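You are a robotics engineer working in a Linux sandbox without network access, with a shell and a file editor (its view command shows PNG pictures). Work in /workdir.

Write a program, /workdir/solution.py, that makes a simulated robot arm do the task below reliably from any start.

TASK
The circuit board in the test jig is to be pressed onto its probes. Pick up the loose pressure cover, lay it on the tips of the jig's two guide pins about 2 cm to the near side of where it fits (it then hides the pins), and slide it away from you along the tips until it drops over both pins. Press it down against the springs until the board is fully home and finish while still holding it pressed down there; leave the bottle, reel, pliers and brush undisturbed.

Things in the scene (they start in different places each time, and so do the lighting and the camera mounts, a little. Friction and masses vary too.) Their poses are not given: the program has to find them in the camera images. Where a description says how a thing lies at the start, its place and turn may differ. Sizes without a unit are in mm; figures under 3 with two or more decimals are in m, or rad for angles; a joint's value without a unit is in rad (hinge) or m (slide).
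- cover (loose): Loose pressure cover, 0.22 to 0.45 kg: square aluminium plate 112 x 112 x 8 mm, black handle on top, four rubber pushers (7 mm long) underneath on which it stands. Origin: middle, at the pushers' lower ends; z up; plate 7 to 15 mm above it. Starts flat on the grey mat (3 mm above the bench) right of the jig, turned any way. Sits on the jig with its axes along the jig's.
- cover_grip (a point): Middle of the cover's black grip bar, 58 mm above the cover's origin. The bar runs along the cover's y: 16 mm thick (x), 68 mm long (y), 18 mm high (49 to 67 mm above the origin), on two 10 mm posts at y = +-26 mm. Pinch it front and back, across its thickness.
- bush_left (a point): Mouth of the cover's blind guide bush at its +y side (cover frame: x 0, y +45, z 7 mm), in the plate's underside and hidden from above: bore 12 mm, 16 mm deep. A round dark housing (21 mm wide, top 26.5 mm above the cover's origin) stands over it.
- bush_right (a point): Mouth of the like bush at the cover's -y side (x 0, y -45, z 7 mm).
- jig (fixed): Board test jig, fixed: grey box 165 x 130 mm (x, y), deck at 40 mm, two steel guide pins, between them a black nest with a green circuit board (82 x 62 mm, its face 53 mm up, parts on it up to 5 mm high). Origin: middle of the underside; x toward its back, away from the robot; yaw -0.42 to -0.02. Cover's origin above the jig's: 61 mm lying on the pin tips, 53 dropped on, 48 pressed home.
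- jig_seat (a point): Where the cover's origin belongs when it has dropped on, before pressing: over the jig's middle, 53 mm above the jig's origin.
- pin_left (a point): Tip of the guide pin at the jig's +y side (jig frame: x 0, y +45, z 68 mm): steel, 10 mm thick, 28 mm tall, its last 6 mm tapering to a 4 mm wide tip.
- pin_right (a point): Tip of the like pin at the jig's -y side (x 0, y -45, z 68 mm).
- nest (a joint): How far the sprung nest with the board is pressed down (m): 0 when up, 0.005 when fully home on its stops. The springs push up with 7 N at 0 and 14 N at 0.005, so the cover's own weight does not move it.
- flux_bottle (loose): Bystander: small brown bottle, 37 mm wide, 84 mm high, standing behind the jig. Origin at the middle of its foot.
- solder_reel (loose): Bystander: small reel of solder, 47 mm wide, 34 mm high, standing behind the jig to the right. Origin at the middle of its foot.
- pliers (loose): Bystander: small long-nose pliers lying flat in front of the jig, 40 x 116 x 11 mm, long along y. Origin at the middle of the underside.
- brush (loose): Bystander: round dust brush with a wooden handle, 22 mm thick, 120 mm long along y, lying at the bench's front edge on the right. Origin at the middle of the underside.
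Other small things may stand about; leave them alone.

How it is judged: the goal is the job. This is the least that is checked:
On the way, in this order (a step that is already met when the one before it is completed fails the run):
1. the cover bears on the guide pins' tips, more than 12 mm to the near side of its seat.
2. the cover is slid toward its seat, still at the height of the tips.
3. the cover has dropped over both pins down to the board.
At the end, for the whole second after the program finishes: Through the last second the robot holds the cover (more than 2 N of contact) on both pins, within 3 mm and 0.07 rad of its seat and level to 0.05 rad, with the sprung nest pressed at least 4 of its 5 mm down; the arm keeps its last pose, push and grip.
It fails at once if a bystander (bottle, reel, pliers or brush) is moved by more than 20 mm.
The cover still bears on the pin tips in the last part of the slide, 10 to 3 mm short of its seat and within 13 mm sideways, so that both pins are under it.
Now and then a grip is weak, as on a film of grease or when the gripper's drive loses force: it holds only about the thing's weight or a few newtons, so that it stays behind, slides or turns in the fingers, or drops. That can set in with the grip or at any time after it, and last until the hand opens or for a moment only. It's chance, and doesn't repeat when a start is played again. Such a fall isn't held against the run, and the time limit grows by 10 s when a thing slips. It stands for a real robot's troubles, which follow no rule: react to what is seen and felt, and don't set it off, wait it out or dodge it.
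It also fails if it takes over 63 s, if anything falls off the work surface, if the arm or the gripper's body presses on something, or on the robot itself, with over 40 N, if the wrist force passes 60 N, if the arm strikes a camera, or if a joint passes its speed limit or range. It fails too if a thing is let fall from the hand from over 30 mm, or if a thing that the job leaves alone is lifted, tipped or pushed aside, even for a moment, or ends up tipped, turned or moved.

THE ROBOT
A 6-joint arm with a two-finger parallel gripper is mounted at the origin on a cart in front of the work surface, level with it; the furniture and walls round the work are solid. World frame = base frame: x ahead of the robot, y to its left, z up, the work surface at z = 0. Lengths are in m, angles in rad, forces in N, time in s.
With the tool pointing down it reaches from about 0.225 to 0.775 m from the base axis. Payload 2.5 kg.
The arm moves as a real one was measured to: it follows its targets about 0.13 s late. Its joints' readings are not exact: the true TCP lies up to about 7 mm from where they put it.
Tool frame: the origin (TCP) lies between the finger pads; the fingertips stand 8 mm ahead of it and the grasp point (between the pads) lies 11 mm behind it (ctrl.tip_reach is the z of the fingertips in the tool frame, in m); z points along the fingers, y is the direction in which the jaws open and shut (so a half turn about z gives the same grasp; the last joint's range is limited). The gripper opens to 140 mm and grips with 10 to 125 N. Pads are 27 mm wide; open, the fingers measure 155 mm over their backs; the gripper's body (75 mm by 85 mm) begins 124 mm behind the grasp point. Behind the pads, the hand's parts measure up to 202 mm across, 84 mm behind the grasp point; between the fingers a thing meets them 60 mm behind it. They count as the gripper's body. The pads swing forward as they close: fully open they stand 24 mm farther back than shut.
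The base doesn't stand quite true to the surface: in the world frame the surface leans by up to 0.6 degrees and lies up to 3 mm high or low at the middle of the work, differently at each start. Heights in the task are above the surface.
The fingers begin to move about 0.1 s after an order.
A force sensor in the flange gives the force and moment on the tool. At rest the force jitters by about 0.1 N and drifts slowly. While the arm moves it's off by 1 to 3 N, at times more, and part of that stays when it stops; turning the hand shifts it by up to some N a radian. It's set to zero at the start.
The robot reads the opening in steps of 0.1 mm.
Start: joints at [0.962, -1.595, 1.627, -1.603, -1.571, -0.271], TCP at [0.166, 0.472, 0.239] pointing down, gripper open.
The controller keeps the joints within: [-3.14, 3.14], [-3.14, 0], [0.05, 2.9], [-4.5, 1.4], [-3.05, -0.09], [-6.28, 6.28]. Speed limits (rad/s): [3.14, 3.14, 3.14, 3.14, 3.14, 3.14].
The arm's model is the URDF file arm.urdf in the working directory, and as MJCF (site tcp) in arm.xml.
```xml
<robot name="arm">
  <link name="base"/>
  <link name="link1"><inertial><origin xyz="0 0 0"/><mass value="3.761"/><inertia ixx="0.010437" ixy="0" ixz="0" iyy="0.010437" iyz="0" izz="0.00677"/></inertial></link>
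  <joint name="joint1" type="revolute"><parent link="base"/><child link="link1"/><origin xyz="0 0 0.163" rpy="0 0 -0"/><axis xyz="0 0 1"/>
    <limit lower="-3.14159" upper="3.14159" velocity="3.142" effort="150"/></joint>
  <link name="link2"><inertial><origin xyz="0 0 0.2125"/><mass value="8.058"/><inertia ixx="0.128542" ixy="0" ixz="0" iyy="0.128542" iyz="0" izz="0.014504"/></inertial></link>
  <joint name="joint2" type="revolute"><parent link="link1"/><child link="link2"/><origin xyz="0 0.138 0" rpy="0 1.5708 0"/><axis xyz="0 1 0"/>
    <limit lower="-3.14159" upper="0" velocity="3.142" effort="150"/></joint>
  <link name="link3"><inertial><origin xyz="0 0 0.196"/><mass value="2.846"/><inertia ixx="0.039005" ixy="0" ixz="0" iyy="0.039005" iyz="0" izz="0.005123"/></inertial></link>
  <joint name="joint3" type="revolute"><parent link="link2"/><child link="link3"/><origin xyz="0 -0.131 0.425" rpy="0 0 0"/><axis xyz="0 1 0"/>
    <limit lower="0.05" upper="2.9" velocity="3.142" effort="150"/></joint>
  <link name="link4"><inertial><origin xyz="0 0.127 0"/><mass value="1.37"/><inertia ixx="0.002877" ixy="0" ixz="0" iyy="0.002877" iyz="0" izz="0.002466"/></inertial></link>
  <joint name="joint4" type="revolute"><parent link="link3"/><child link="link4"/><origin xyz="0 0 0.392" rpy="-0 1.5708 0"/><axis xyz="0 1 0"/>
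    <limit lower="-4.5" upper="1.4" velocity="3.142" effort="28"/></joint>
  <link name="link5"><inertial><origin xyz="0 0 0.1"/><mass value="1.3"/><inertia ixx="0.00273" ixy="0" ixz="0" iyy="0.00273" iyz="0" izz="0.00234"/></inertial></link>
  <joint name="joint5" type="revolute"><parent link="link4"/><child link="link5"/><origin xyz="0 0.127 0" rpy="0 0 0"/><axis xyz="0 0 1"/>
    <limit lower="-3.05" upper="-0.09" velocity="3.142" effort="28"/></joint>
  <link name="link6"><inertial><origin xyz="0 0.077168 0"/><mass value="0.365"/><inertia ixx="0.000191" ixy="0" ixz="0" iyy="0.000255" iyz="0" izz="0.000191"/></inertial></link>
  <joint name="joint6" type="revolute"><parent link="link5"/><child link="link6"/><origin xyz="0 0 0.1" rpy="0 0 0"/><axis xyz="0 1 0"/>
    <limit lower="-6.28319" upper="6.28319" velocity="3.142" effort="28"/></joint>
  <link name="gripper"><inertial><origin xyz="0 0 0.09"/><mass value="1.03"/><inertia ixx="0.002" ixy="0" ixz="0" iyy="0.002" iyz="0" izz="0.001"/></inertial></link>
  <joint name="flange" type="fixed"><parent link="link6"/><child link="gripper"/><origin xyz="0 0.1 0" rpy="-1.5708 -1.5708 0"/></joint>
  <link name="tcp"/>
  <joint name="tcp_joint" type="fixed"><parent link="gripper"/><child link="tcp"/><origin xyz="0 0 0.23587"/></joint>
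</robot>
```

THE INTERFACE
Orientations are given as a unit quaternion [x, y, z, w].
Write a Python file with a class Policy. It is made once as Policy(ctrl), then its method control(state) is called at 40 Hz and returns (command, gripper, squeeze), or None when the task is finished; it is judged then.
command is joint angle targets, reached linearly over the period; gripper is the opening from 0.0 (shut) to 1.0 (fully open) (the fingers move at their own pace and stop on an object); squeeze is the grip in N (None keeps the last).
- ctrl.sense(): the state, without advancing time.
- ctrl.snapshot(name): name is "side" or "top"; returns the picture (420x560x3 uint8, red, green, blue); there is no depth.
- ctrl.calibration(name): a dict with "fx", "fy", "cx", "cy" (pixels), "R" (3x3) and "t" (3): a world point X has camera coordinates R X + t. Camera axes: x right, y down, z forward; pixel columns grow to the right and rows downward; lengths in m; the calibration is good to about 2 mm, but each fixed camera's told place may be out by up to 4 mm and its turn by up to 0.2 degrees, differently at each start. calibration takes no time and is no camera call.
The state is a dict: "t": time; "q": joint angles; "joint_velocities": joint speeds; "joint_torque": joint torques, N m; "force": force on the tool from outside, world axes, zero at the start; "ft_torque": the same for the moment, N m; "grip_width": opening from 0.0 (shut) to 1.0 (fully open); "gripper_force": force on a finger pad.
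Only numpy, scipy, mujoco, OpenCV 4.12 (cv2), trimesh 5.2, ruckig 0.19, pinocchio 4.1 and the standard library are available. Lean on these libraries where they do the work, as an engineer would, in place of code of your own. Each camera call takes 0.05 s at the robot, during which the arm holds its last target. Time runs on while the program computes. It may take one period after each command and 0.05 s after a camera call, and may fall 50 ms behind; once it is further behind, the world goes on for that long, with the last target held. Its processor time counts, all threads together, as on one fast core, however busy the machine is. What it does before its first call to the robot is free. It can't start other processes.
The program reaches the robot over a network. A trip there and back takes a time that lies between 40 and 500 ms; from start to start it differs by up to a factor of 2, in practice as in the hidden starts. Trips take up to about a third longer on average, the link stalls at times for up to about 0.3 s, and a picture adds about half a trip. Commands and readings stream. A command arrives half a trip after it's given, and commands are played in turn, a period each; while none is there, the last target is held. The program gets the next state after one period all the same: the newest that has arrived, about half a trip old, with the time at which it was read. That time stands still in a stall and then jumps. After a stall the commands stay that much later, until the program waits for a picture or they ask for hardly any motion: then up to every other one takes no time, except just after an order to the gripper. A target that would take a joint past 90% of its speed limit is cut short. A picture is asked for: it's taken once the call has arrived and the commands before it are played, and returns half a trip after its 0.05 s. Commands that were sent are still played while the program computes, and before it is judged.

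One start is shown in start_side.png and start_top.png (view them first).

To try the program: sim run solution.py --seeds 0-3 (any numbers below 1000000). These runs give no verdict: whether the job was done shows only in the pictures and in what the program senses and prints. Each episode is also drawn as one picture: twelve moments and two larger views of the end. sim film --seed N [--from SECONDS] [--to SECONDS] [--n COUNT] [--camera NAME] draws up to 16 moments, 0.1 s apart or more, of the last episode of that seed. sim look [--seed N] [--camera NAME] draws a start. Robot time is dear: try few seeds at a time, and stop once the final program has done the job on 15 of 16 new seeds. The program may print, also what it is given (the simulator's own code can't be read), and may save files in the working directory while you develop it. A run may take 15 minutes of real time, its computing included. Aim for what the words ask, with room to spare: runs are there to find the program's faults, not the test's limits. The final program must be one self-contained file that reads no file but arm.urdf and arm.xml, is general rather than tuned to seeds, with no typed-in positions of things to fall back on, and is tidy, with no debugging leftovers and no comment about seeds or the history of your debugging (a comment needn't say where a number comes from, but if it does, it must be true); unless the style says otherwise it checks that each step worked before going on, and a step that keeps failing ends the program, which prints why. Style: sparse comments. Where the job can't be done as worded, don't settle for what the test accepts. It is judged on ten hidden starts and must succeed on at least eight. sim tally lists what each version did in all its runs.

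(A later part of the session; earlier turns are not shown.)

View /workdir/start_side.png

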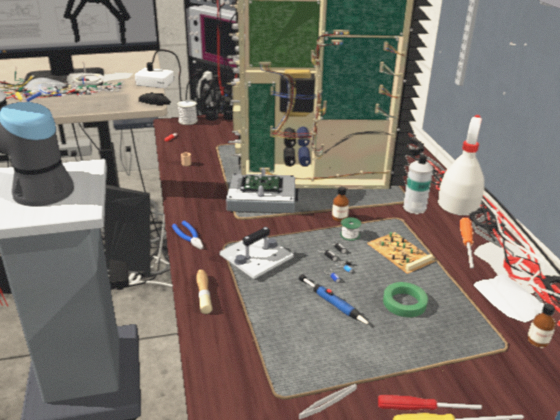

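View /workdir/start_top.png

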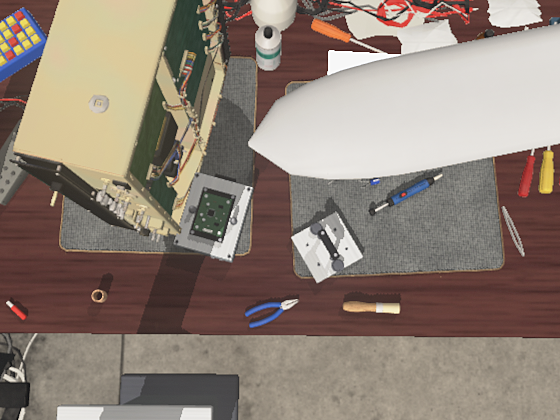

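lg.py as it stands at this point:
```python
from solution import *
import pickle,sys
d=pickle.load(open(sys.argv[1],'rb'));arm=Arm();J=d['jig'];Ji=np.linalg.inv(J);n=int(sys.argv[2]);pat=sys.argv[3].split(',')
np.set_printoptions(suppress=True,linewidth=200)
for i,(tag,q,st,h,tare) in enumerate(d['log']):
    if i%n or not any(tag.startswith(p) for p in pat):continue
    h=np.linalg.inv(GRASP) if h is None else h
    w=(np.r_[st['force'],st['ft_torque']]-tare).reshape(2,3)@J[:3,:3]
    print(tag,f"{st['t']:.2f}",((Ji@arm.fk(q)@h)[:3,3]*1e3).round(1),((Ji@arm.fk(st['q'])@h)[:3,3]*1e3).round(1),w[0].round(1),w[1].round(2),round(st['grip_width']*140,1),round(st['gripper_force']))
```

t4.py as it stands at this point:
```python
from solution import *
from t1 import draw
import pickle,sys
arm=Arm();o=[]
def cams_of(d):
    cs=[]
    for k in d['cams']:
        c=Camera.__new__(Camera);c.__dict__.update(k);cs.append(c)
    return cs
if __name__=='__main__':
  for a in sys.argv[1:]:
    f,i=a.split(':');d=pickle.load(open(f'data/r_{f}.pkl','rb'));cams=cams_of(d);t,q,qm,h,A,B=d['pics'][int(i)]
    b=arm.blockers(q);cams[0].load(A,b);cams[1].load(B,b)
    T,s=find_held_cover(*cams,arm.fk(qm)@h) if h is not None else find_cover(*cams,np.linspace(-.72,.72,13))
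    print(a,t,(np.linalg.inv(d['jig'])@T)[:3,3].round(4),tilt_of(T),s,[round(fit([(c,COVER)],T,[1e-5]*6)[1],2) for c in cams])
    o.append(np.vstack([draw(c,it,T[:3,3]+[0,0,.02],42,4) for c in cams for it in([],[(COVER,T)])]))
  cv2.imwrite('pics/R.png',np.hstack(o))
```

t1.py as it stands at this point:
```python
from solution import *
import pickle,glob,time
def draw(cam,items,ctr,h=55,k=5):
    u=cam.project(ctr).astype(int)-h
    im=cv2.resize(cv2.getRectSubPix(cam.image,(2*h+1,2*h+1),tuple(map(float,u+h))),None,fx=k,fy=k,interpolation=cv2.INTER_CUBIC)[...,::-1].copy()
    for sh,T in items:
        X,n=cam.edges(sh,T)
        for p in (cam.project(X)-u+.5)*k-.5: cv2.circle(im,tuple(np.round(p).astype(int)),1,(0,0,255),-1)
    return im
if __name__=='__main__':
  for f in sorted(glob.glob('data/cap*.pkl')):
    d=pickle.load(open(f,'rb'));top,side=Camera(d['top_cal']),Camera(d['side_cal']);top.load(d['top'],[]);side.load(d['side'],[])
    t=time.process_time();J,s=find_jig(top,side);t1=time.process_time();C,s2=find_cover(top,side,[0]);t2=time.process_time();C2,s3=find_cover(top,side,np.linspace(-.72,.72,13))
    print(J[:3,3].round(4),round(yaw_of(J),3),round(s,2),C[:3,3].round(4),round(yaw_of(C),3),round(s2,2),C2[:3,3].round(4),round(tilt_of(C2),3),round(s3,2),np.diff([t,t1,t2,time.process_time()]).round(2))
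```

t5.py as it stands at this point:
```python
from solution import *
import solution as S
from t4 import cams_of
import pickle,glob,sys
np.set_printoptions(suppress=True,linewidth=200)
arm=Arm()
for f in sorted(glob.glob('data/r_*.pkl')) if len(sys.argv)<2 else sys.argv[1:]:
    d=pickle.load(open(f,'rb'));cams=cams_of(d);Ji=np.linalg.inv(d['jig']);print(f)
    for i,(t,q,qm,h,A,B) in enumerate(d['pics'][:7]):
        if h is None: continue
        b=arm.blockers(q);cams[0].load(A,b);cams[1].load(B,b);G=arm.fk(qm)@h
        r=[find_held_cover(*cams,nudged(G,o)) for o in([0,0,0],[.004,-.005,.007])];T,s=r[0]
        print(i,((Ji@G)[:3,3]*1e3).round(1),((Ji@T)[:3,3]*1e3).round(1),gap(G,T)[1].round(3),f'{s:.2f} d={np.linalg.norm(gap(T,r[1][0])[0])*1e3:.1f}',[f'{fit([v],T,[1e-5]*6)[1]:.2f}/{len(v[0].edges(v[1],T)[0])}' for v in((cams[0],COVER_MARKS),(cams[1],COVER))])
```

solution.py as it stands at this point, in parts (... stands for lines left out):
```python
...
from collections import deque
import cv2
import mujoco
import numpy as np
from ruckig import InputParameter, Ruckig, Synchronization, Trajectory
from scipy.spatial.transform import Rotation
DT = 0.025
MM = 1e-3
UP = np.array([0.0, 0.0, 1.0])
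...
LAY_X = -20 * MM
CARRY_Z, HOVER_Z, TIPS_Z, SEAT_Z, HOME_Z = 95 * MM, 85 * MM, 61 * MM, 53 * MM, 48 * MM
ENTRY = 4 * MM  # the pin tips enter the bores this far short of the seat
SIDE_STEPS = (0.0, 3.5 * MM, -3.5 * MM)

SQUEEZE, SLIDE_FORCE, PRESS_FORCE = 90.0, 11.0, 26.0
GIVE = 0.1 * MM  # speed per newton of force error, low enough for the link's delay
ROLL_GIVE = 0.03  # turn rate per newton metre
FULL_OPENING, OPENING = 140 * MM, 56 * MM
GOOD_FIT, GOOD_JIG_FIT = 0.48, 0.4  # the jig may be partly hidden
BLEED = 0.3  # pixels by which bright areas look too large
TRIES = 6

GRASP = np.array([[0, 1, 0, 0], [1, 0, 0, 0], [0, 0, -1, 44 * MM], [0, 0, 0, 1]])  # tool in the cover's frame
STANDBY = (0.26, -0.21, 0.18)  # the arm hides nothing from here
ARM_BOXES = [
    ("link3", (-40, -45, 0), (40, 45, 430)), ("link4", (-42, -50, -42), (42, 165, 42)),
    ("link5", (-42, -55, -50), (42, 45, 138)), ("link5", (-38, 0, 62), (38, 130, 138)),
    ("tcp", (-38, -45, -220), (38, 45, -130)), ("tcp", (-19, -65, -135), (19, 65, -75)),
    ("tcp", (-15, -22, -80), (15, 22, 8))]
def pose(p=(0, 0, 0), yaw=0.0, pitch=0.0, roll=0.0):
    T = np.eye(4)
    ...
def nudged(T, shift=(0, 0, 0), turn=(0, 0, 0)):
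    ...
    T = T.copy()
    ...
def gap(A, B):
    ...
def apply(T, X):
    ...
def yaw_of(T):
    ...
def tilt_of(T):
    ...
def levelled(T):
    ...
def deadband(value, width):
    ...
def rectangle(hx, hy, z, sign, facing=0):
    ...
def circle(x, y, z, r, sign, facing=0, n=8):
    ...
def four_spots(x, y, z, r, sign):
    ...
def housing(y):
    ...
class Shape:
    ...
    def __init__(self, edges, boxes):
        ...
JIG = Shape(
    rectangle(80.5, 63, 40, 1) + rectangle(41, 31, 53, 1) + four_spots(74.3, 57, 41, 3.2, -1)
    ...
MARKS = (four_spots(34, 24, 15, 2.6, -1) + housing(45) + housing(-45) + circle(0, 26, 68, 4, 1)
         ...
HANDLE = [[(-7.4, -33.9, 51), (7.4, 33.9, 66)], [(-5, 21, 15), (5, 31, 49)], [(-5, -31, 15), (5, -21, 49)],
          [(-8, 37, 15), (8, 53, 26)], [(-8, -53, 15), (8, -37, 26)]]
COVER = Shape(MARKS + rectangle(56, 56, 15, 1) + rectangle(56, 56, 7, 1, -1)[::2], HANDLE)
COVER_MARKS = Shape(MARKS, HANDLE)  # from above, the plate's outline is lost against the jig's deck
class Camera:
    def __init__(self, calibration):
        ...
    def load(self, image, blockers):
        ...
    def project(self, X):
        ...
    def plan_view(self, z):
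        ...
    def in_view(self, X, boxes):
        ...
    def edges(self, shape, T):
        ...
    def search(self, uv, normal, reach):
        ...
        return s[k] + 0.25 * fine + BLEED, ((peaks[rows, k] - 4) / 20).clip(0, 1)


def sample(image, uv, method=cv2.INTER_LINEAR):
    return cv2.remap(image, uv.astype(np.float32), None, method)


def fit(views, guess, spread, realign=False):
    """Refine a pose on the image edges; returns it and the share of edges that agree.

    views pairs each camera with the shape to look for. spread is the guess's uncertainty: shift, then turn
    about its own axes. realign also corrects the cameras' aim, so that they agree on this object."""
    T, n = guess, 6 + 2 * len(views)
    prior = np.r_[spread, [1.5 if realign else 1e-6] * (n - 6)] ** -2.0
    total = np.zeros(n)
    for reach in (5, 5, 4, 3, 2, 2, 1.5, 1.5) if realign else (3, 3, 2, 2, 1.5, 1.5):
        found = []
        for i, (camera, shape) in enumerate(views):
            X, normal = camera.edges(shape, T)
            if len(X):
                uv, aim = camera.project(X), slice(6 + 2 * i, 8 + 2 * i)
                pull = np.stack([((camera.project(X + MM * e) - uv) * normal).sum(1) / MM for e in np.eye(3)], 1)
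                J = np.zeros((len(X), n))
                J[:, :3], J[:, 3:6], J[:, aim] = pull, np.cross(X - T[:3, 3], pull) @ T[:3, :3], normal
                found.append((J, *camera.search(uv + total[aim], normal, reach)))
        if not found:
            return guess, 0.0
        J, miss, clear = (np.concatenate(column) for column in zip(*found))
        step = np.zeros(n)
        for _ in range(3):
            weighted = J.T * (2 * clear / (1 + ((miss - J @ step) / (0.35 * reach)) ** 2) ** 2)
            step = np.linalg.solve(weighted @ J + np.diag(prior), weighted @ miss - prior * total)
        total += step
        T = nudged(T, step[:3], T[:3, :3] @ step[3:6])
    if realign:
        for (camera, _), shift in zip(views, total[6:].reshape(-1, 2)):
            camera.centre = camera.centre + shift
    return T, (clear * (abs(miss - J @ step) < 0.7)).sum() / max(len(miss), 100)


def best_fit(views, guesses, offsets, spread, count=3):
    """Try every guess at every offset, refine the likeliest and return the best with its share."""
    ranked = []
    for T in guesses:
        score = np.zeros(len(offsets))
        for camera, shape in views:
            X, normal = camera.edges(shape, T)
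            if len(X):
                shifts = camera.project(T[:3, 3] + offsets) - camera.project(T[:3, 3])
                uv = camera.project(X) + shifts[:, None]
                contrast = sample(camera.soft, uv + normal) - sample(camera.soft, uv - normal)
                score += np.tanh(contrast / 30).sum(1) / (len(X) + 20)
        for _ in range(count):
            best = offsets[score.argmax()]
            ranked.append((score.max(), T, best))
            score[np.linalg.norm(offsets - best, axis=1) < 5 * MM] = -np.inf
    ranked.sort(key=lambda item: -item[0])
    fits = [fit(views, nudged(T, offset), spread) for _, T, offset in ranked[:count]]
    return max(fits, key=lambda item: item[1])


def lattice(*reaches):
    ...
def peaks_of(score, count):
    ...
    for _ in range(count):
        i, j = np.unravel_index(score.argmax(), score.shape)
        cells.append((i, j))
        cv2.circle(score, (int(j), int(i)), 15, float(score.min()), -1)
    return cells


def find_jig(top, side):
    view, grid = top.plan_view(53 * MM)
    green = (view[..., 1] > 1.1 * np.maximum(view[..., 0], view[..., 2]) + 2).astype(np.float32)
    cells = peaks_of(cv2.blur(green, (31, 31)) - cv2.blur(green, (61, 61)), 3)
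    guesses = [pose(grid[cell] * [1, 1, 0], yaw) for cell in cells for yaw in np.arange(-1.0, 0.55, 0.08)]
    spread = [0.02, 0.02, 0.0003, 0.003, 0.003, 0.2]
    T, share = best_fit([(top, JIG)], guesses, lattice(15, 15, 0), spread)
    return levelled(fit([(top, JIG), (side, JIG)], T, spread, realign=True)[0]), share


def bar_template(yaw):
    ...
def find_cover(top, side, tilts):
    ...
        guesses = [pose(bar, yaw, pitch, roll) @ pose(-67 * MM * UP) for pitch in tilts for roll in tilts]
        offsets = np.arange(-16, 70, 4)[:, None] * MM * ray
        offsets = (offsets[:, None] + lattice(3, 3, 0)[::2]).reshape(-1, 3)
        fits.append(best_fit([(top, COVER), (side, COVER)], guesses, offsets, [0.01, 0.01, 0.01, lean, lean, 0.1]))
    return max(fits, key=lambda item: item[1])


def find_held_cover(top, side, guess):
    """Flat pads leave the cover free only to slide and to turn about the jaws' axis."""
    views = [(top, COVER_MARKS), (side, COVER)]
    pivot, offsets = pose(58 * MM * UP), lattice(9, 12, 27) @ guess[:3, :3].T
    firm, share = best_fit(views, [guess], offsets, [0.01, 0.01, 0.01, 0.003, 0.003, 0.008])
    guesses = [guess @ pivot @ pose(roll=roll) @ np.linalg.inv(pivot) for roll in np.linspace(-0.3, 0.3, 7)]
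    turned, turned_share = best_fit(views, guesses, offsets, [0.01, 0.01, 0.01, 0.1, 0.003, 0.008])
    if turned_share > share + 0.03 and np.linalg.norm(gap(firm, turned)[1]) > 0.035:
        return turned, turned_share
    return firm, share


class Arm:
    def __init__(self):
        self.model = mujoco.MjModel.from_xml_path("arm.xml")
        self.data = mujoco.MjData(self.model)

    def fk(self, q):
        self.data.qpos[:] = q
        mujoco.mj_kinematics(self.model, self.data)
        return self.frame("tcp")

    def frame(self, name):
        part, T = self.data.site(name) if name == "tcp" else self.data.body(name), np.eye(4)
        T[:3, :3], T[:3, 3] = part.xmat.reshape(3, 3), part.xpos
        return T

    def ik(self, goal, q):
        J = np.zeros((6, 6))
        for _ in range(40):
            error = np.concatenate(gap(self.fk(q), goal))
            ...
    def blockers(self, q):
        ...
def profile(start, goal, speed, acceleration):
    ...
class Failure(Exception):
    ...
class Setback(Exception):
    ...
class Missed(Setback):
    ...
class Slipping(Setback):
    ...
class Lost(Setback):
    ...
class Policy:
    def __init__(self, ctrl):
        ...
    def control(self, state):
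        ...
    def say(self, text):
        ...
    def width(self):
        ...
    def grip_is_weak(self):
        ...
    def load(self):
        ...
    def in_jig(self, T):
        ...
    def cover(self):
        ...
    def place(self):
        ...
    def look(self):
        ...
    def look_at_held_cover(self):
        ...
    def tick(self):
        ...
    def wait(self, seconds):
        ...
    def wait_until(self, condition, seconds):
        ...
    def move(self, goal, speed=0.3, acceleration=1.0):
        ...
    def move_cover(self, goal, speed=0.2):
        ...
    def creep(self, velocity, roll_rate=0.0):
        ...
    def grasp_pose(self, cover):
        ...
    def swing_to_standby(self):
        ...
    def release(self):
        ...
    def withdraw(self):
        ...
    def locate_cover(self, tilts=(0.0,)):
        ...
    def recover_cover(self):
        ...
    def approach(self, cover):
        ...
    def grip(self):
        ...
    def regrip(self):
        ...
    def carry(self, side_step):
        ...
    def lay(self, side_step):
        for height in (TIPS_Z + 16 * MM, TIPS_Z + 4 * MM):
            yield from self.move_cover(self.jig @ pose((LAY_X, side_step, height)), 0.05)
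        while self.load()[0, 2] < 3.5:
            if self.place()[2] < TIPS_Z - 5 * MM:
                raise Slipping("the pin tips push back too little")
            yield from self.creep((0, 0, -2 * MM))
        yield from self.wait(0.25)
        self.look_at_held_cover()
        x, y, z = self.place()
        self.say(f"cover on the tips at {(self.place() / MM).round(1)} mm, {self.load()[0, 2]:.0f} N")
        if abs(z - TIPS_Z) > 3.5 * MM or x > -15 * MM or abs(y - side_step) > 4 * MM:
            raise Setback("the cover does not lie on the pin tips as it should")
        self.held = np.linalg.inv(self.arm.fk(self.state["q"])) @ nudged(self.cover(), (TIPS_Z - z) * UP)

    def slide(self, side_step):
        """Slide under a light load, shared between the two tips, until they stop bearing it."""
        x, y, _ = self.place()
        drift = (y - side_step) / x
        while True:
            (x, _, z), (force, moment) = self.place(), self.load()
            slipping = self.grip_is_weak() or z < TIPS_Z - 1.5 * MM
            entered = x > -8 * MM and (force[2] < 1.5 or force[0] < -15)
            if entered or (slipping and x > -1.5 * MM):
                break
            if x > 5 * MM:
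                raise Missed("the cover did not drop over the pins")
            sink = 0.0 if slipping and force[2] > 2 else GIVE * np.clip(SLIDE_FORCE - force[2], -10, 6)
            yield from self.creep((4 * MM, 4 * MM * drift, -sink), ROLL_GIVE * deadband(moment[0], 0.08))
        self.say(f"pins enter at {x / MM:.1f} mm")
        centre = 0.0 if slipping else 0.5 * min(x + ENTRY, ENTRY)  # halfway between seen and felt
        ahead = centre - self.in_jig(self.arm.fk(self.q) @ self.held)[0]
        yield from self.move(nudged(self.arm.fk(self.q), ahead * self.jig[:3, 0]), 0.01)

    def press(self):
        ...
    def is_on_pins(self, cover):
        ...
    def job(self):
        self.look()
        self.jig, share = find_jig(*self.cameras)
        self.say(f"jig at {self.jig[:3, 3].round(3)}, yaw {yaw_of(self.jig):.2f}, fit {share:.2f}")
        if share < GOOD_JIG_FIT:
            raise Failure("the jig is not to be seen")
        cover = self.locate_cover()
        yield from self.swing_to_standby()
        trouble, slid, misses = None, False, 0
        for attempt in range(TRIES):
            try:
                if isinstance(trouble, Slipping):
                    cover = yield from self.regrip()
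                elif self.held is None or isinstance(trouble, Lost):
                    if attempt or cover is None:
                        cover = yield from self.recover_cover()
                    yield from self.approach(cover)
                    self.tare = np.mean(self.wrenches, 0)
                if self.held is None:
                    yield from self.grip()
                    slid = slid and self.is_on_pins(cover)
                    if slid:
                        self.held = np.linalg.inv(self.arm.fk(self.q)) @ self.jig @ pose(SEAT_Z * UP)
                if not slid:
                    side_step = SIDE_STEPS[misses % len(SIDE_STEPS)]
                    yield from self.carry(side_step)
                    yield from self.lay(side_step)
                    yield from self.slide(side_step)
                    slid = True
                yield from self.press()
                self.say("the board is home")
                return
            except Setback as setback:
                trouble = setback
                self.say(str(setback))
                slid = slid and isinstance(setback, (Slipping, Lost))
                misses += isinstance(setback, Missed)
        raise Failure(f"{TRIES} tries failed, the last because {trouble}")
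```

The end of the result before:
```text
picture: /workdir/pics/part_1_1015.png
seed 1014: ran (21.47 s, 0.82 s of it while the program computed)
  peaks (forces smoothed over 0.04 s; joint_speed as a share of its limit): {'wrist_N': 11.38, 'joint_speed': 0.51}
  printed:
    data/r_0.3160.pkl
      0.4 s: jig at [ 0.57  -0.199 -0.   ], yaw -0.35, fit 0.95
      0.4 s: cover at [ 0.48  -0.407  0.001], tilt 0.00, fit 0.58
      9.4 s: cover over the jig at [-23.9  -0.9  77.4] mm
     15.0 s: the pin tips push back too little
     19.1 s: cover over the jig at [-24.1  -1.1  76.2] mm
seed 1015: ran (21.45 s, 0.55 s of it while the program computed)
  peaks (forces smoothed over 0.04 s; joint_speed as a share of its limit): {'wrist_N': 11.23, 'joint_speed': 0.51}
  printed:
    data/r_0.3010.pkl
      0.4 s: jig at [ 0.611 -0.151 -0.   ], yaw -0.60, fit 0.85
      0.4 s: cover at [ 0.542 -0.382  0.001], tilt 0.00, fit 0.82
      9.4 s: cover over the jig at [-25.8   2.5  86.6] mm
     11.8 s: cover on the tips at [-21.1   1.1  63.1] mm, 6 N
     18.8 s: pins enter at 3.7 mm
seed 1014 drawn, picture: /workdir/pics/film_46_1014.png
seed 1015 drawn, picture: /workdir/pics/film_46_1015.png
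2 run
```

```bash
cd /workdir; python lg.py data/r_0.3010.pkl 6 carry,lay,slide,press | tail -75;  python - <<'E'
from t4 import *
o=[]
for f in('0.3160','0.3010'):
    d=pickle.load(open(f'data/r_{f}.pkl','rb'));c=cams_of(d);print([k.centre-z for k,z in zip(c,([272.85,211.87],[273.85,201.52]))]);p=d['pics'][0];c[0].load(p[4],[]);c[1].load(p[5],[])
    C,_=find_cover(*c,[0])
    o.append(np.hstack([draw(k,[(sh,T)],T[:3,3]+[0,0,.04],48,4) for sh,T in((JIG,d['jig']),(COVER,C)) for k in c]))
    r=[]
    for p in d['pics'][1:3]:
        b=arm.blockers(p[1]);c[0].load(p[4],b);c[1].load(p[5],b);T,s=find_held_cover(*c,arm.fk(p[2])@p[3]);print(s,gap(d['jig'],T))
        r+=[draw(k,[(COVER,T)],T[:3,3]+[0,0,.02],48,4) for k in c]
    o.append(np.hstack(r))
cv2.imwrite('pics/R.png',np.vstack(o))
E
```

View /workdir/pics/R.png

```text
carry/move_cover 7.69 [  30.4 -123.3   90.4] [  52.  -176.6   92.2] [ 0.9 -0.  -3.8] [-0.02 -0.01 -0.  ] 13.3 88
carry/move_cover 7.85 [ 19.1 -95.5  89.2] [  40.1 -147.4   91. ] [ 2.7  0.3 -4.2] [ 0.01 -0.    0.01] 13.3 88
carry/move_cover 8.00 [  7.7 -67.8  88. ] [  28.8 -119.7   89.8] [ 1.4 -0.8 -4.1] [-0.   -0.01 -0.  ] 13.3 88
carry/move_cover 8.15 [ -3.6 -40.1  86.7] [ 17.5 -91.9  88.6] [ 1.   2.3 -4.3] [ 0.02 -0.01  0.04] 13.3 88
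carry/move_cover 8.30 [-13.6 -15.7  85.7] [  6.1 -64.2  87.4] [ 0.6  0.7 -3.9] [ 0.01 -0.    0.03] 13.3 88
carry/move_cover 8.43 [-19.   -2.6  85.1] [ -3.6 -40.4  86.4] [ 1.7  1.2 -2.1] [ 0.04 -0.02  0.05] 13.3 88
carry/move_cover 8.60 [-20.  -0.  85.] [-14.  -15.4  85.3] [ 1.2  2.4 -3.9] [0.17 0.06 0.04] 13.3 88
carry/wait 8.76 [-20.   0.  85.] [-19.1  -2.9  84.7] [ 1.   3.1 -4.5] [0.17 0.05 0.05] 13.3 88
carry/wait 8.91 [-20.   0.  85.] [-20.2  -0.3  84.6] [ 1.7  2.  -4.5] [ 0.03 -0.01  0.04] 13.3 88
lay/move_cover 9.60 [-25.    2.3  86.1] [-25.8   2.5  86.6] [-0.2  0.1 -0.1] [ 0.01  0.01 -0.01] 13.3 88
lay/move_cover 9.75 [-21.8   0.9  80.4] [-25.8   2.5  86.6] [0.2 0.  0.2] [ 0.01  0.02 -0.  ] 13.3 88
lay/move_cover 9.90 [-20.   0.  77.] [-24.5   2.   84.4] [-0.5  0.2 -0.1] [ 0.02 -0.02  0.01] 13.3 88
lay/move_cover 10.05 [-20.   -0.   76.4] [-22.    0.7  79.6] [-0.9  1.2  0.3] [-0.   -0.02  0.02] 13.3 88
lay/move_cover 10.20 [-20.   -0.   70.4] [-20.6   0.   76.8] [-0.6  1.1  0.4] [ 0.01 -0.03  0.03] 13.3 88
lay/move_cover 10.35 [-20.   -0.   65.3] [-20.2  -0.   75. ] [-0.5  0.8  1.1] [ 0.03 -0.01  0.02] 13.3 88
lay/creep 10.48 [-20.    0.   64.9] [-20.3  -0.   69.7] [0.3 0.5 1.1] [ 0.03 -0.03 -0.  ] 13.3 88
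lay/creep 10.63 [-20.    0.   64.6] [-20.4  -0.1  65.3] [-0.5  0.8  0.3] [ 0.02 -0.01  0.03] 13.3 88
lay/creep 10.81 [-20.    0.   64.3] [-20.4  -0.1  64.4] [-0.9  0.5  1. ] [ 0.02 -0.02  0.01] 13.3 88
lay/creep 10.95 [-20.   0.  64.] [-20.3  -0.   64.2] [-0.7  0.4  1.9] [0.   0.02 0.01] 13.3 88
lay/creep 11.09 [-20.    0.   63.7] [-20.2  -0.   64. ] [-0.9  0.7  3.6] [-0.02  0.09 -0.  ] 13.3 88
lay/wait 11.25 [-20.    0.   63.7] [-20.1  -0.   63.9] [-0.9  0.3  5.6] [-0.13  0.13 -0.  ] 13.3 88
slide/creep 11.94 [-20.9   1.1  60.9] [-21.1   1.1  61. ] [-1.2  0.7  6.8] [-0.15  0.21  0.01] 13.3 88
slide/creep 12.08 [-20.3   1.1  60.8] [-21.1   1.1  61. ] [-1.1  0.6  6.7] [-0.15  0.24  0.01] 13.3 88
slide/creep 12.23 [-20.    1.1  60.8] [-20.8   1.1  61. ] [-1.1  1.   7.2] [-0.12  0.2   0.01] 13.3 88
slide/creep 12.39 [-19.4   1.1  60.7] [-20.5   1.1  61. ] [-1.5  1.1  7.3] [-0.11  0.23  0.02] 13.3 88
slide/creep 12.55 [-18.8   1.   60.7] [-20.1   1.1  61. ] [-1.5  1.2  7.4] [-0.11  0.26  0.02] 13.3 88
slide/creep 12.69 [-18.2   1.   60.6] [-19.6   1.1  61. ] [-2.   1.   7.3] [-0.11  0.3   0.04] 13.3 88
slide/creep 12.84 [-17.6   1.   60.6] [-18.9   1.1  60.9] [-2.2  1.   8.1] [-0.1   0.32  0.02] 13.3 89
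slide/creep 12.97 [-17.    0.9  60.5] [-18.4   1.   60.9] [-1.9  0.9  8.6] [-0.09  0.34  0.03] 13.3 89
slide/creep 13.14 [-16.4   0.9  60.5] [-17.7   1.   60.9] [-2.   1.1  9. ] [-0.08  0.36  0.03] 13.3 89
slide/creep 13.30 [-15.8   0.9  60.5] [-17.    1.   60.9] [-2.2  0.9  9.3] [-0.09  0.39  0.03] 13.3 89
slide/creep 13.45 [-15.2   0.8  60.4] [-16.4   1.   60.9] [-1.9  0.6  9.6] [-0.08  0.41  0.01] 13.3 89
slide/creep 13.59 [-14.6   0.8  60.4] [-15.9   0.9  60.9] [-1.9  0.5  9.7] [-0.09  0.43  0.  ] 13.3 89
slide/creep 13.74 [-14.    0.8  60.4] [-15.3   0.9  60.9] [-2.   0.6  9.6] [-0.08  0.44  0.02] 13.3 89
slide/creep 13.90 [-13.4   0.7  60.4] [-14.6   0.9  60.9] [-1.8  0.6  9.4] [-0.09  0.47  0.02] 13.3 89
slide/creep 14.04 [-12.8   0.7  60.4] [-14.    0.8  60.9] [-2.   0.8  9.8] [-0.08  0.48  0.01] 13.3 89
slide/creep 14.19 [-12.2   0.7  60.3] [-13.4   0.8  60.8] [-2.1  0.9 10.1] [-0.08  0.48  0.02] 13.3 89
slide/creep 14.34 [-11.6   0.6  60.3] [-12.8   0.8  60.8] [-1.8  0.7  9.9] [-0.09  0.51  0.01] 13.3 89
slide/creep 14.49 [-11.    0.6  60.3] [-12.2   0.7  60.8] [-2.   0.4 10.3] [-0.09  0.51  0.01] 13.3 89
slide/creep 14.65 [-10.4   0.6  60.3] [-11.6   0.7  60.8] [-2.5  0.5 10.6] [-0.08  0.53  0.02] 13.3 89
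slide/creep 14.79 [-9.8  0.6 60.3] [-11.    0.7  60.8] [-2.6  0.5 10.2] [-0.08  0.55  0.02] 13.3 89
slide/creep 14.94 [-9.2  0.5 60.3] [-10.4   0.7  60.8] [-2.4  0.6 10.4] [-0.09  0.56  0.02] 13.3 89
slide/creep 15.04 [-8.6  0.5 60.3] [-10.    0.6  60.8] [-2.6  0.6 10.7] [-0.09  0.57  0.03] 13.3 89
slide/creep 15.24 [-8.1  0.5 60.3] [-9.2  0.6 60.8] [-2.1  0.4 11.1] [-0.08  0.57  0.01] 13.3 89
slide/creep 15.39 [-7.5  0.4 60.3] [-8.6  0.6 60.8] [-2.4  0.7 10.8] [-0.08  0.58  0.02] 13.3 89
slide/creep 15.55 [-6.9  0.4 60.3] [-8.   0.5 60.8] [-2.   0.7 10.7] [-0.09  0.59  0.01] 13.3 89
slide/creep 15.70 [-6.3  0.4 60.3] [-7.4  0.5 60.8] [-2.1  1.  10.8] [-0.08  0.61  0.02] 13.3 89
slide/creep 15.84 [-5.7  0.3 60.3] [-6.8  0.5 60.8] [-2.2  1.  10.2] [-0.09  0.62  0.03] 13.3 89
slide/creep 16.00 [-5.1  0.3 60.3] [-6.2  0.4 60.8] [-2.4  0.7 10.4] [-0.09  0.64  0.02] 13.3 89
slide/creep 16.14 [-4.5  0.3 60.3] [-5.6  0.4 60.8] [-2.1  0.7 10.7] [-0.07  0.63  0.  ] 13.3 89
slide/creep 16.29 [-3.9  0.2 60.2] [-5.   0.4 60.8] [-2.   0.7 11.4] [-0.06  0.63  0.01] 13.3 89
slide/creep 16.44 [-3.3  0.2 60.3] [-4.4  0.4 60.8] [-2.2  1.  11.6] [-0.07  0.65  0.01] 13.3 89
slide/creep 16.60 [-2.7  0.2 60.3] [-3.8  0.3 60.8] [-2.6  1.1 11.4] [-0.07  0.64  0.02] 13.3 89
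slide/creep 16.74 [-2.1  0.1 60.3] [-3.2  0.3 60.8] [-2.7  0.7 10.7] [-0.06  0.59  0.03] 13.3 89
slide/creep 16.90 [-1.5  0.1 60.3] [-2.6  0.3 60.8] [-2.8  0.9 10.6] [-0.06  0.63  0.02] 13.3 89
slide/creep 17.05 [-0.9  0.1 60.3] [-2.   0.2 60.7] [-2.2  0.9 10.6] [-0.05  0.6   0.03] 13.3 89
slide/creep 17.18 [-0.3  0.1 60.2] [-1.5  0.2 60.7] [-2.5  1.9  9.9] [-0.04  0.58  0.04] 13.3 89
slide/creep 17.34 [ 0.3  0.  60.2] [-0.9  0.2 60.6] [-2.6  1.3  9.3] [-0.04  0.57  0.04] 13.3 89
slide/creep 17.48 [ 0.9 -0.  60.2] [-0.4  0.1 60.6] [-2.4  1.1  9.1] [-0.02  0.54  0.03] 13.3 89
slide/creep 17.64 [ 1.3 -0.  60.2] [ 0.2  0.1 60.5] [-2.6  1.   8.4] [-0.02  0.51  0.04] 13.3 89
slide/creep 17.79 [ 1.9 -0.1 60.1] [ 0.7  0.  60.4] [-2.3  1.1  7.3] [-0.08  0.4   0.05] 13.3 89
slide/creep 17.94 [ 2.5 -0.1 60.1] [ 1.2 -0.  60.4] [-2.6  1.1  7.7] [-0.1   0.42  0.04] 13.3 88
slide/creep 18.08 [ 3.1 -0.1 60. ] [ 1.6 -0.  60.4] [-3.2  0.6  8.1] [-0.07  0.54  0.03] 13.3 88
slide/creep 18.24 [ 3.7 -0.2 60. ] [ 2.2 -0.1 60.3] [-3.8  0.4  8. ] [-0.21  0.82  0.02] 13.3 89
slide/creep 18.38 [ 4.3 -0.2 59.9] [ 2.6 -0.6 59.8] [-2.  -2.2  2.8] [-1.17  0.49  0.05] 13.3 88
slide/creep 18.52 [ 4.9 -0.2 59.8] [ 3.  -0.8 59.6] [-3.1 -2.8  2.8] [-1.39  0.84  0.05] 13.3 88
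slide/creep 18.70 [ 5.5 -0.3 59.7] [ 3.5 -0.9 59.5] [-4.  -4.   3.5] [-1.65  1.26  0.08] 13.3 88
slide/move 18.85 [ 5.1 -0.3 59.7] [ 4.  -1.1 59.5] [-5.5 -5.2  5.4] [-2.11  1.83  0.16] 13.3 88
slide/move 18.98 [ 3.6 -0.3 59.7] [ 4.4 -1.3 59.4] [-7.1 -6.5  7.6] [-2.48  2.43  0.24] 13.3 89
slide/move 19.13 [ 2.1 -0.3 59.7] [ 4.5 -1.4 59.5] [-5.9 -7.1  7.6] [-2.63  2.04  0.25] 13.3 89
slide/move 19.29 [ 0.6 -0.3 59.7] [ 3.6 -1.3 59.5] [-1.5 -5.5  3.5] [-2.07  0.62  0.11] 13.3 88
press/creep 19.45 [ 0.  -0.3 59.6] [ 2.3 -1.1 59.5] [ 0.4 -3.7  2.9] [-1.52 -0.08  0.02] 13.3 88
press/creep 19.60 [-0.  -0.3 59.2] [ 0.9 -1.  59.5] [ 1.9 -4.   3.2] [-1.42 -0.47 -0.04] 13.3 88
press/creep 19.74 [ 0.  -0.3 58.9] [ 0.4 -1.1 59.5] [ 2.2 -4.   4.5] [-1.5  -0.66 -0.06] 13.3 88
press/creep 19.88 [ 0.  -0.4 58.6] [ 0.3 -1.2 59.3] [ 2.1 -4.8  5.6] [-1.65 -0.52 -0.05] 13.3 88
[array([-0.38313932,  1.31438489]), array([1.35338127, 0.53397889])]
0.5228084 (array([-0.02276125,  0.00735064,  0.07737686]), array([ 0.00040901,  0.0007631 , -0.00053807]))
0.543615 (array([-0.01850587,  0.00853024,  0.05463248]), array([0.00010093, 0.00100061, 0.00167419]))
[array([-0.63119901,  0.37140385]), array([-0.13878142, -0.7039893 ])]
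0.71138597 (array([-0.01985802,  0.01671508,  0.08664156]), array([ 0.00166122,  0.00128911, -0.00239692]))
0.68049806 (array([-0.01675814,  0.01286414,  0.06313812]), array([8.64242796e-04, 4.70452557e-06, 1.33132834e-03]))
```

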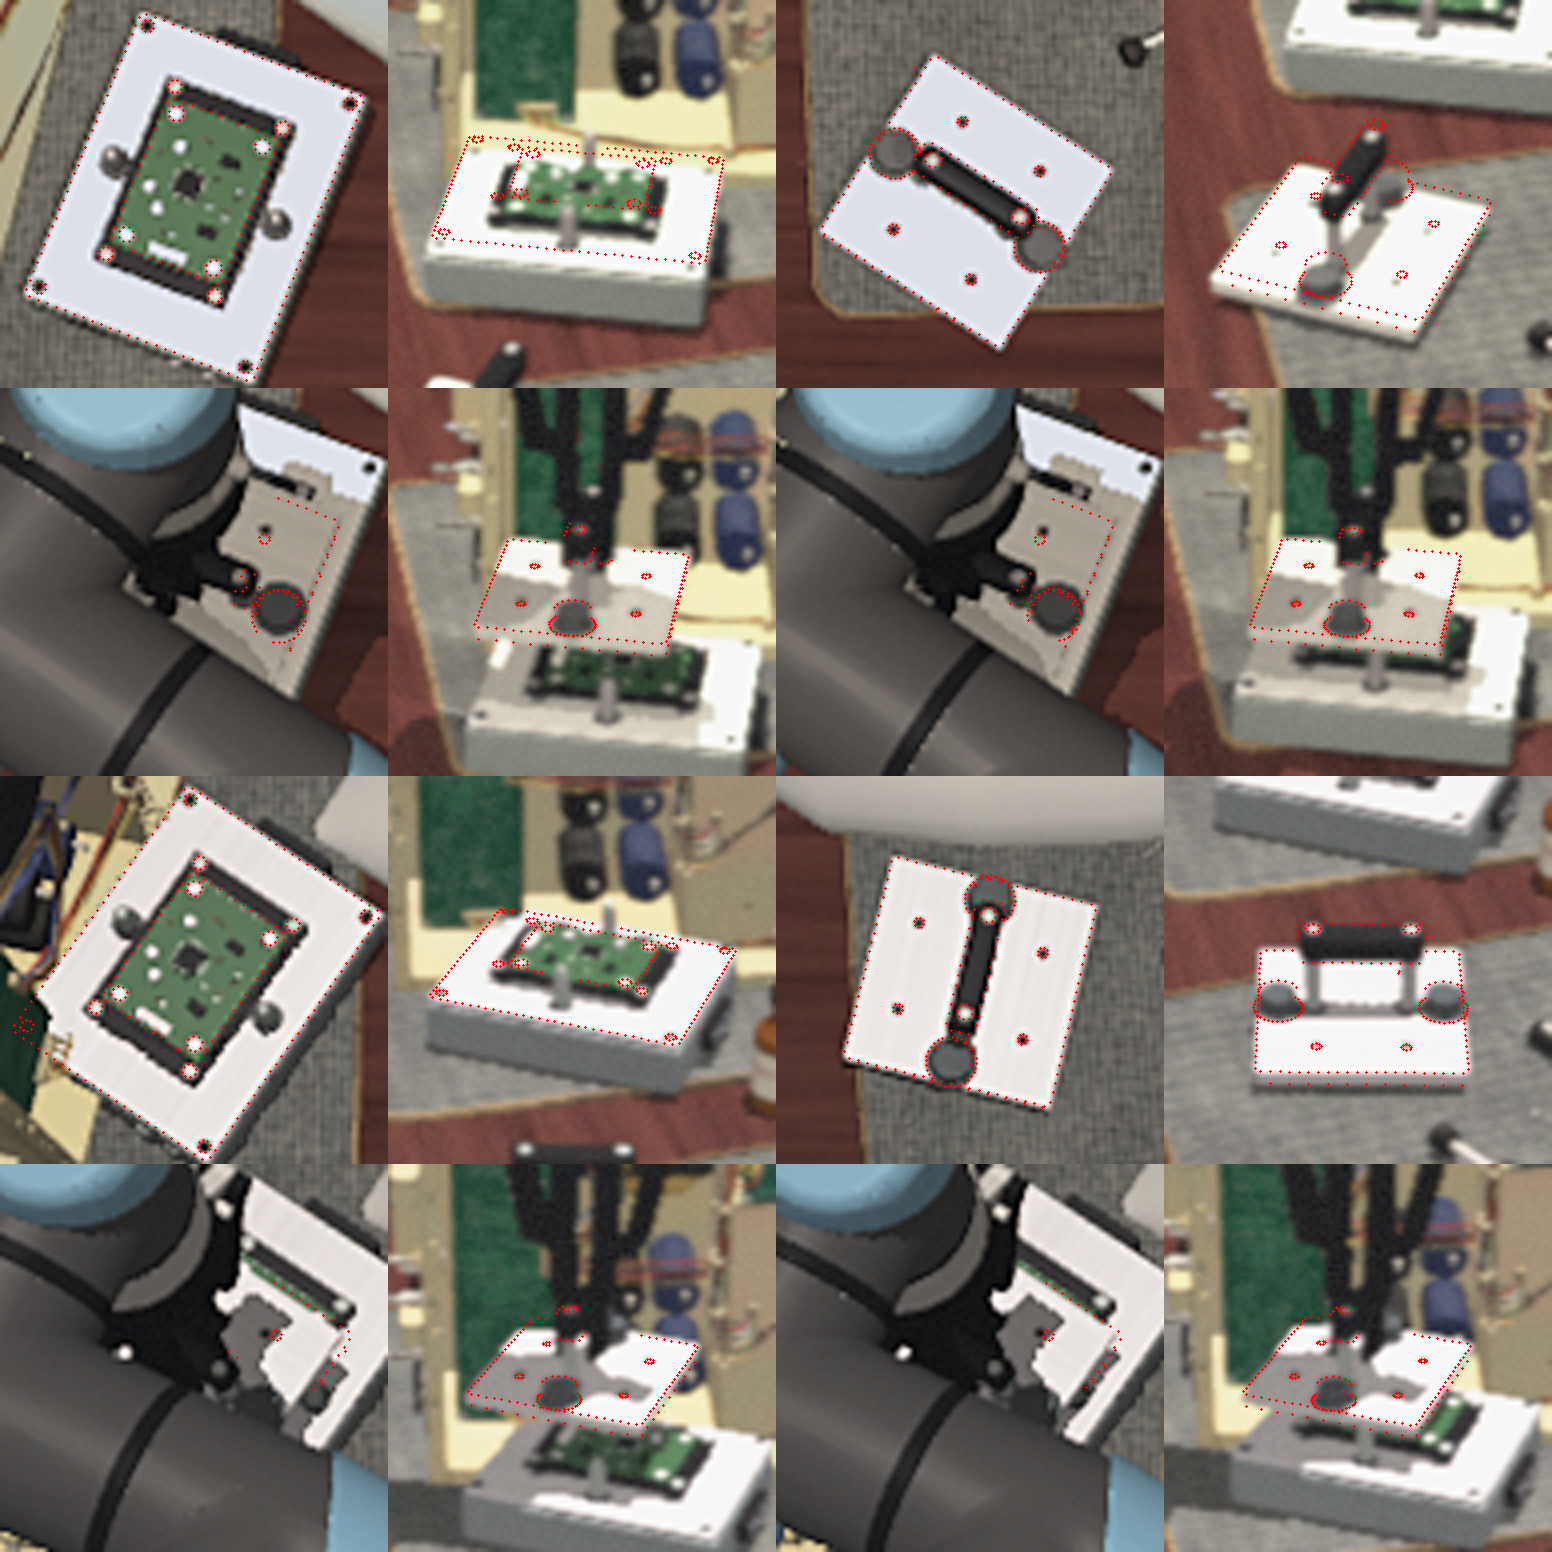

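```bash
cd /workdir; python - <<'E'
s=open('solution.py').read()
def R(a,b):
    global s
    assert s.count(a)==1,a
    s=s.replace(a,b)
a=s.index("def fit(views");b=s.index("def best_fit")
s=s[:a]+'''def agreement(views, T):
    """The share of the expected edges that is seen, out of at least 100."""
    seen = []
    for camera, shape in views:
        X, normal = camera.edges(shape, T)
        if len(X):
            miss, clear = camera.search(camera.project(X), normal, 1.5)
            seen.extend(clear * (abs(miss) < 0.7))
    return sum(seen) / max(len(seen), 100)


def fit(views, guess, offset, spread):
    """Refine a pose on the image edges, starting at an offset from the guess.

    views pairs each camera with the shape to look for.
    spread is the guess's uncertainty: shift, then turn about its own axes."""
    T, total, prior = nudged(guess, offset), np.r_[offset, 0, 0, 0], np.array(spread) ** -2.0
    for reach in (3, 3, 2, 2, 1.5, 1.5):
        found = []
        for camera, shape in views:
            X, normal = camera.edges(shape, T)
            if len(X):
                uv = camera.project(X)
                pull = np.stack([((camera.project(X + MM * e) - uv) * normal).sum(1) / MM for e in np.eye(3)], 1)
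                J = np.hstack([pull, np.cross(X - T[:3, 3], pull) @ T[:3, :3]])
                found.append((J, *camera.search(uv, normal, reach)))
        if not found:
            break
        J, miss, clear = (np.concatenate(column) for column in zip(*found))
        step = np.zeros(6)
        for _ in range(3):
            weighted = J.T * (2 * clear / (1 + ((miss - J @ step) / (0.35 * reach)) ** 2) ** 2)
            step = np.linalg.solve(weighted @ J + np.diag(prior), weighted @ miss - prior * total)
        total += step
        T = nudged(T, step[:3], T[:3, :3] @ step[3:])
    return T, agreement(views, T)


'''+s[b:]
R("fit(views, nudged(T, offset), spread)","fit(views, T, offset, spread)")
R('''    spread = [0.02, 0.02, 0.0003, 0.003, 0.003, 0.2]
    T, share = best_fit([(top, JIG)], guesses, lattice(15, 15, 0), spread)
    return levelled(fit([(top, JIG), (side, JIG)], T, spread, realign=True)[0]), share
''','''    above, top_share = best_fit([(top, JIG)], guesses, lattice(15, 15, 0), [0.02, 0.02, 1e-4, 1e-4, 1e-4, 0.2])
    beside, side_share = best_fit([(side, JIG)], [above], lattice(24, 0, 24), [0.02, 1e-4, 0.02, 1e-4, 1e-4, 1e-4])
    jig = levelled(nudged(above, gap(above, beside)[0] * [0.5, 0, 0]))
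    for camera, seen in ((top, above), (side, beside)):
        camera.centre = camera.centre + camera.project(seen[:3, 3]) - camera.project(jig[:3, 3])
    return jig, min(top_share, side_share)
''')
R('''def find_jig(top, side):
''','''def find_jig(top, side):
    """Find the jig, and correct the cameras' aim so that they agree on it."""
''')
a=s.index("def find_held_cover");b=s.index("class Arm")
s=s[:a]+'''def find_held_cover(top, side, guess):
    """Flat pads leave the cover free only to slide and to turn about the jaws' axis."""
    pivot, offsets = pose(58 * MM * UP), lattice(9, 12, 27) @ guess[:3, :3].T
    rolled = [guess @ pivot @ pose(roll=roll) @ np.linalg.inv(pivot) for roll in np.linspace(-0.3, 0.3, 7)]
    views, spread = [(top, COVER_MARKS), (side, COVER)], [0.01, 0.01, 0.01]
    firm, share = best_fit(views, [guess], offsets, spread + [0.003, 0.003, 0.008])
    if agreement(views[:1], firm) < GOOD_TOP_FIT:
        views, spread = views[1:], [0.003, 0.002, 0.0015]
        firm, share = best_fit(views, [guess], lattice(12, 0, 27), spread + [0.003, 0.003, 0.004])
    turned, turned_share = best_fit(views, rolled, offsets, spread + [0.1, 0.003, 0.008])
    if turned_share > share + 0.05 and np.linalg.norm(gap(firm, turned)[1]) > 0.035:
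        return turned, turned_share
    return firm, share


def find_cover_at_height(top, side, guess):
    """With its height known, the side camera is enough to place the cover."""
    views = [(top, COVER_MARKS), (side, COVER)]
    for used in (views, views[1:]):
        cover, share = best_fit(used, [guess], lattice(6, 9, 0), [0.01, 0.01, 3e-4, 0.002, 0.002, 0.004])
        if agreement(views[:1], cover) >= GOOD_TOP_FIT:
            break
    return cover if share >= GOOD_FIT else guess


'''+s[b:]
R("GOOD_FIT, GOOD_JIG_FIT = 0.48, 0.4  # the jig may be partly hidden","GOOD_FIT, GOOD_JIG_FIT, GOOD_TOP_FIT = 0.48, 0.4, 0.25  # shares of edges seen")
R("(TIPS_Z + 16 * MM, TIPS_Z + 4 * MM)","(TIPS_Z + 16 * MM, TIPS_Z + 5.5 * MM)")
R("< TIPS_Z - 5 * MM:","< TIPS_Z - 6 * MM:")
a=s.index("        x, y, z = self.place()\n");b=s.index("        while True:\n            (x, _, z)")
s=s[:a]+'''        error = TIPS_Z - self.place()[2]
        cover = find_cover_at_height(*self.cameras, nudged(self.cover(), error * UP))
        cover[2, 3] = self.jig[2, 3] + TIPS_Z
        x, y, _ = self.in_jig(cover)
        self.say(f"cover on the tips at x {x / MM:.1f}, y {y / MM:.1f}, {error / MM:.1f} mm off in height")
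        if abs(error) > 5 * MM or x > -15 * MM or abs(y) > 9 * MM:
            raise Setback("the cover does not lie on the pin tips as it should")
        self.held = np.linalg.inv(self.arm.fk(self.state["q"])) @ cover
        yield from self.move(nudged(self.arm.fk(self.q), (side_step - y) * self.jig[:3, 1]), 0.006)

    def slide(self):
        """Slide under a light load, shared between the two tips, until they stop bearing it."""
'''+s[b:]
R("(4 * MM, 4 * MM * drift, -sink)","(4 * MM, 0, -sink)")
R("self.slide(side_step)","self.slide()")
open('solution.py','w').write(s)
E
cat > t9.py <<'E'
from solution import *
from t4 import cams_of
import pickle,glob
np.set_printoptions(suppress=True,linewidth=200)
arm=Arm()
for f in sorted(glob.glob('data/r_*.pkl')):
    d=pickle.load(open(f,'rb'));cams=cams_of(d)
    for c,z in zip(cams,([272.849,211.871],[273.850,201.521])):c.centre=np.array(z)
    p=d['pics'][0];cams[0].load(p[4],[]);cams[1].load(p[5],[]);J,s=find_jig(*cams);C,s2=find_cover(*cams,[0]);Ji=np.linalg.inv(J)
    print(f,J[:3,3].round(3),[f'{agreement([(c,JIG)],J):.2f}' for c in cams],(cams[1].centre-[273.85,201.52]).round(1),f'cover z {C[2,3]*1e3:.1f} {s2:.2f}')
    for i,(t,q,qm,h,A,B) in enumerate(d['pics'][:6]):
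        if h is None: continue
        b=arm.blockers(q);cams[0].load(A,b);cams[1].load(B,b);G=J@np.linalg.inv(d['jig'])@arm.fk(qm)@h
        T,s=find_held_cover(*cams,G);P=(Ji@T)[:3,3]*1e3;x=''
        if 55<P[2]<66:
            U=find_cover_at_height(*cams,nudged(T,(61-P[2])*MM*UP));x=((Ji@U)[:3,3]*1e3).round(1)
        print('   ',i,((Ji@G)[:3,3]*1e3).round(1),P.round(1),f'{tilt_of(T):.3f} {s:.2f} top {agreement([(cams[0],COVER_MARKS)],T):.2f}',x)
E
python t9.py; python t1.py | cut -c1-140
```

```text
data/r_0.2738.pkl [ 0.493 -0.144 -0.   ] ['0.90', '0.71'] [-0.9 -1.1] cover z 1.2 0.78
    2 [-20.2  -0.   84.8] [-20.9   1.3  85.2] 0.002 0.77 top 0.55 
    3 [-19.9   0.   61.5] [-20.3  -0.1  62.1] 0.001 0.75 top 0.54 [-20.5   0.9  61.1]
    4 [ 0.2  0.  47.3] [ 0.3  0.4 48.1] 0.020 0.66 top 0.49 
data/r_0.2750.pkl [ 0.575 -0.11  -0.   ] ['0.66', '0.67'] [0.6 0.4] cover z 2.6 0.79
    3 [-20.3  -0.1  84.6] [-25.2   4.4  82.8] 0.002 0.64 top 0.27 
    4 [-19.8   0.   60.9] [-20.2   0.2  60.8] 0.000 0.68 top 0.35 [-20.2   0.1  60.9]
    5 [ 0.3 -0.1 47.8] [-0.2  0.3 47.5] 0.002 0.68 top 0.29 
data/r_0.2793.pkl [ 0.499 -0.244  0.   ] ['0.96', '0.80'] [-1.1 -0.8] cover z 2.4 0.82
    1 [-20.3   0.   84.7] [-20.8  -0.9  83.8] 0.002 0.63 top 0.33 
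    2 [-19.8   0.   60.1] [-20.    0.   60.7] 0.000 0.68 top 0.34 [-19.9  -0.1  60.9]
    3 [-0.1 -0.  52.3] [-0.8  0.1 52.7] 0.006 0.59 top 0.36 
    4 [ 0.3 -0.  47.9] [-0.1 -0.2 47.6] 0.003 0.58 top 0.34 
data/r_0.2813.pkl [ 0.472 -0.183 -0.   ] ['0.89', '0.79'] [0.5 1.5] cover z 2.9 0.76
    2 [-20.3   0.1  84.7] [-19.8  -0.4  82.9] 0.001 0.65 top 0.49 
    3 [-19.9  -0.   59.7] [-19.9  -0.   59.6] 0.001 0.64 top 0.43 [-19.6  -1.4  60.8]
    4 [-0.7 -0.1 47.9] [-1.  -0.2 46.7] 0.003 0.57 top 0.44 
data/r_0.2847.pkl [ 0.616 -0.121 -0.   ] ['0.71', '0.65'] [1.  0.4] cover z 3.2 0.79
    1 [-20.3   0.   84.6] [-20.6   0.7  84.2] 0.001 0.75 top 0.35 
    2 [-19.8  -0.1  60.8] [-20.    0.3  61. ] 0.001 0.71 top 0.36 [-20.1   0.3  61. ]
    3 [-0.1  0.  47.9] [-0.7  0.4 47.3] 0.004 0.56 top 0.27 
data/r_0.2866.pkl [ 0.562 -0.117 -0.   ] ['0.80', '0.78'] [0.8 0.4] cover z 2.7 0.76
    1 [-20.2  -0.   84.7] [-23.1   3.6  82.9] 0.001 0.58 top 0.38 
    2 [-19.8  -0.   61.1] [-20.6   0.9  60.5] 0.001 0.69 top 0.46 [-20.5   0.4  60.9]
    3 [-0.2  0.2 47.7] [-0.   0.2 47.8] 0.004 0.64 top 0.41 
data/r_0.2870.pkl [ 0.567 -0.16  -0.   ] ['0.88', '0.72'] [1.4 1.9] cover z 1.7 0.85
    1 [-20.3   0.1  84.6] [-22.7  -7.2  85.8] 0.002 0.74 top 0.46 
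    2 [-19.9   0.   61. ] [-20.   -5.4  60.5] 0.001 0.71 top 0.43 [-19.9  -5.6  60.9]
    3 [-20.3   3.6  84.6] [-20.6  -2.3  84.1] 0.002 0.73 top 0.47 
    4 [-19.9   3.5  60.6] [-19.9  -2.2  60.9] 0.000 0.71 top 0.45 [-19.9  -2.3  61. ]
    5 [ 0.4  4.9 47.8] [ 0.2 -0.6 47. ] 0.002 0.61 top 0.46 
data/r_0.3010.pkl [ 0.61  -0.149 -0.   ] ['0.85', '0.72'] [ 0.2 -0.4] cover z 1.2 0.82
    1 [-20.3  -0.1  84.5] [-25.1   0.3  87.7] 0.002 0.70 top 0.02 
    2 [-20.   -0.   63.8] [-20.5  -0.4  64.1] 0.001 0.66 top 0.03 [-22.5   4.8  61. ]
data/r_0.3122.pkl [ 0.583 -0.138 -0.   ] ['0.80', '0.71'] [-0.1 -1.4] cover z 3.1 0.79
    1 [-20.3   0.   84.7] [-22.6   1.1  83.1] 0.001 0.66 top 0.34 
    2 [-19.8  -0.   61.1] [-19.6  -0.   61.2] 0.001 0.67 top 0.34 [-19.6   0.1  61. ]
    3 [ 0.2  0.  47.8] [ 0.   0.3 48.5] 0.003 0.57 top 0.26 
data/r_0.3160.pkl [ 0.569 -0.198 -0.   ] ['0.95', '0.73'] [0.7 3.8] cover z 2.9 0.79
    1 [-20.2   0.1  84.7] [-21.3  -0.5  85.8] 0.001 0.65 top 0.45 
    2 [-20.3   0.1  55.4] [-17.6   0.9  63.9] 0.001 0.66 top 0.41 [-18.4   5.9  61. ]
    3 [-20.2   0.1  84.7] [-21.6  -0.6  84.7] 0.001 0.66 top 0.46 
[ 0.5674 -0.1597 -0.    ] -0.262 0.71 [ 0.4864 -0.4833  0.0017] 3.064 0.85 [ 0.4863 -0.4833  0.0017] 0.007 0.85 [0.28 0.83 3.9 ]
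[ 0.4927 -0.1441 -0.    ] -0.604 0.71 [ 0.5175 -0.3953  0.0013] 2.041 0.78 [ 0.5175 -0.395   0.0015] 0.016 0.79 [0.39 0.99 5.18]
[ 0.4991 -0.2438  0.    ] -0.636 0.81 [ 0.482  -0.4129  0.0024] 0.135 0.81 [ 0.482  -0.4127  0.0025] 0.016 0.82 [0.42 1.1  5.38]
[ 0.4719 -0.1833 -0.    ] -0.405 0.8 [ 0.5154 -0.3928  0.0029] 1.898 0.77 [ 0.5155 -0.3928  0.0028] 0.009 0.77 [0.43 1.03 4.57]
[ 0.5803 -0.1315 -0.    ] -0.49 0.71 [ 0.5011 -0.4137  0.0048] 1.505 0.81 [ 0.501  -0.4136  0.0049] 0.013 0.79 [0.35 0.72 4.08]
[ 0.4423 -0.1182 -0.    ] -0.529 0.77 [ 4.736e-01 -4.342e-01 -4.000e-04] 1.214 0.83 [ 4.736e-01 -4.340e-01 -2.000e-04] 0.012 0.82 [0.44 0.86
[ 0.5595 -0.1995 -0.    ] -0.554 0.76 [ 0.4724 -0.4222  0.0023] 2.123 0.8 [ 0.4722 -0.4222  0.0022] 0.013 0.78 [0.41 0.75 3.98]
[ 0.4306 -0.1277 -0.    ] -0.548 0.79 [ 0.4611 -0.4324  0.001 ] 1.643 0.8 [ 0.4612 -0.4321  0.0012] 0.016 0.82 [0.27 0.65 3.34]
```

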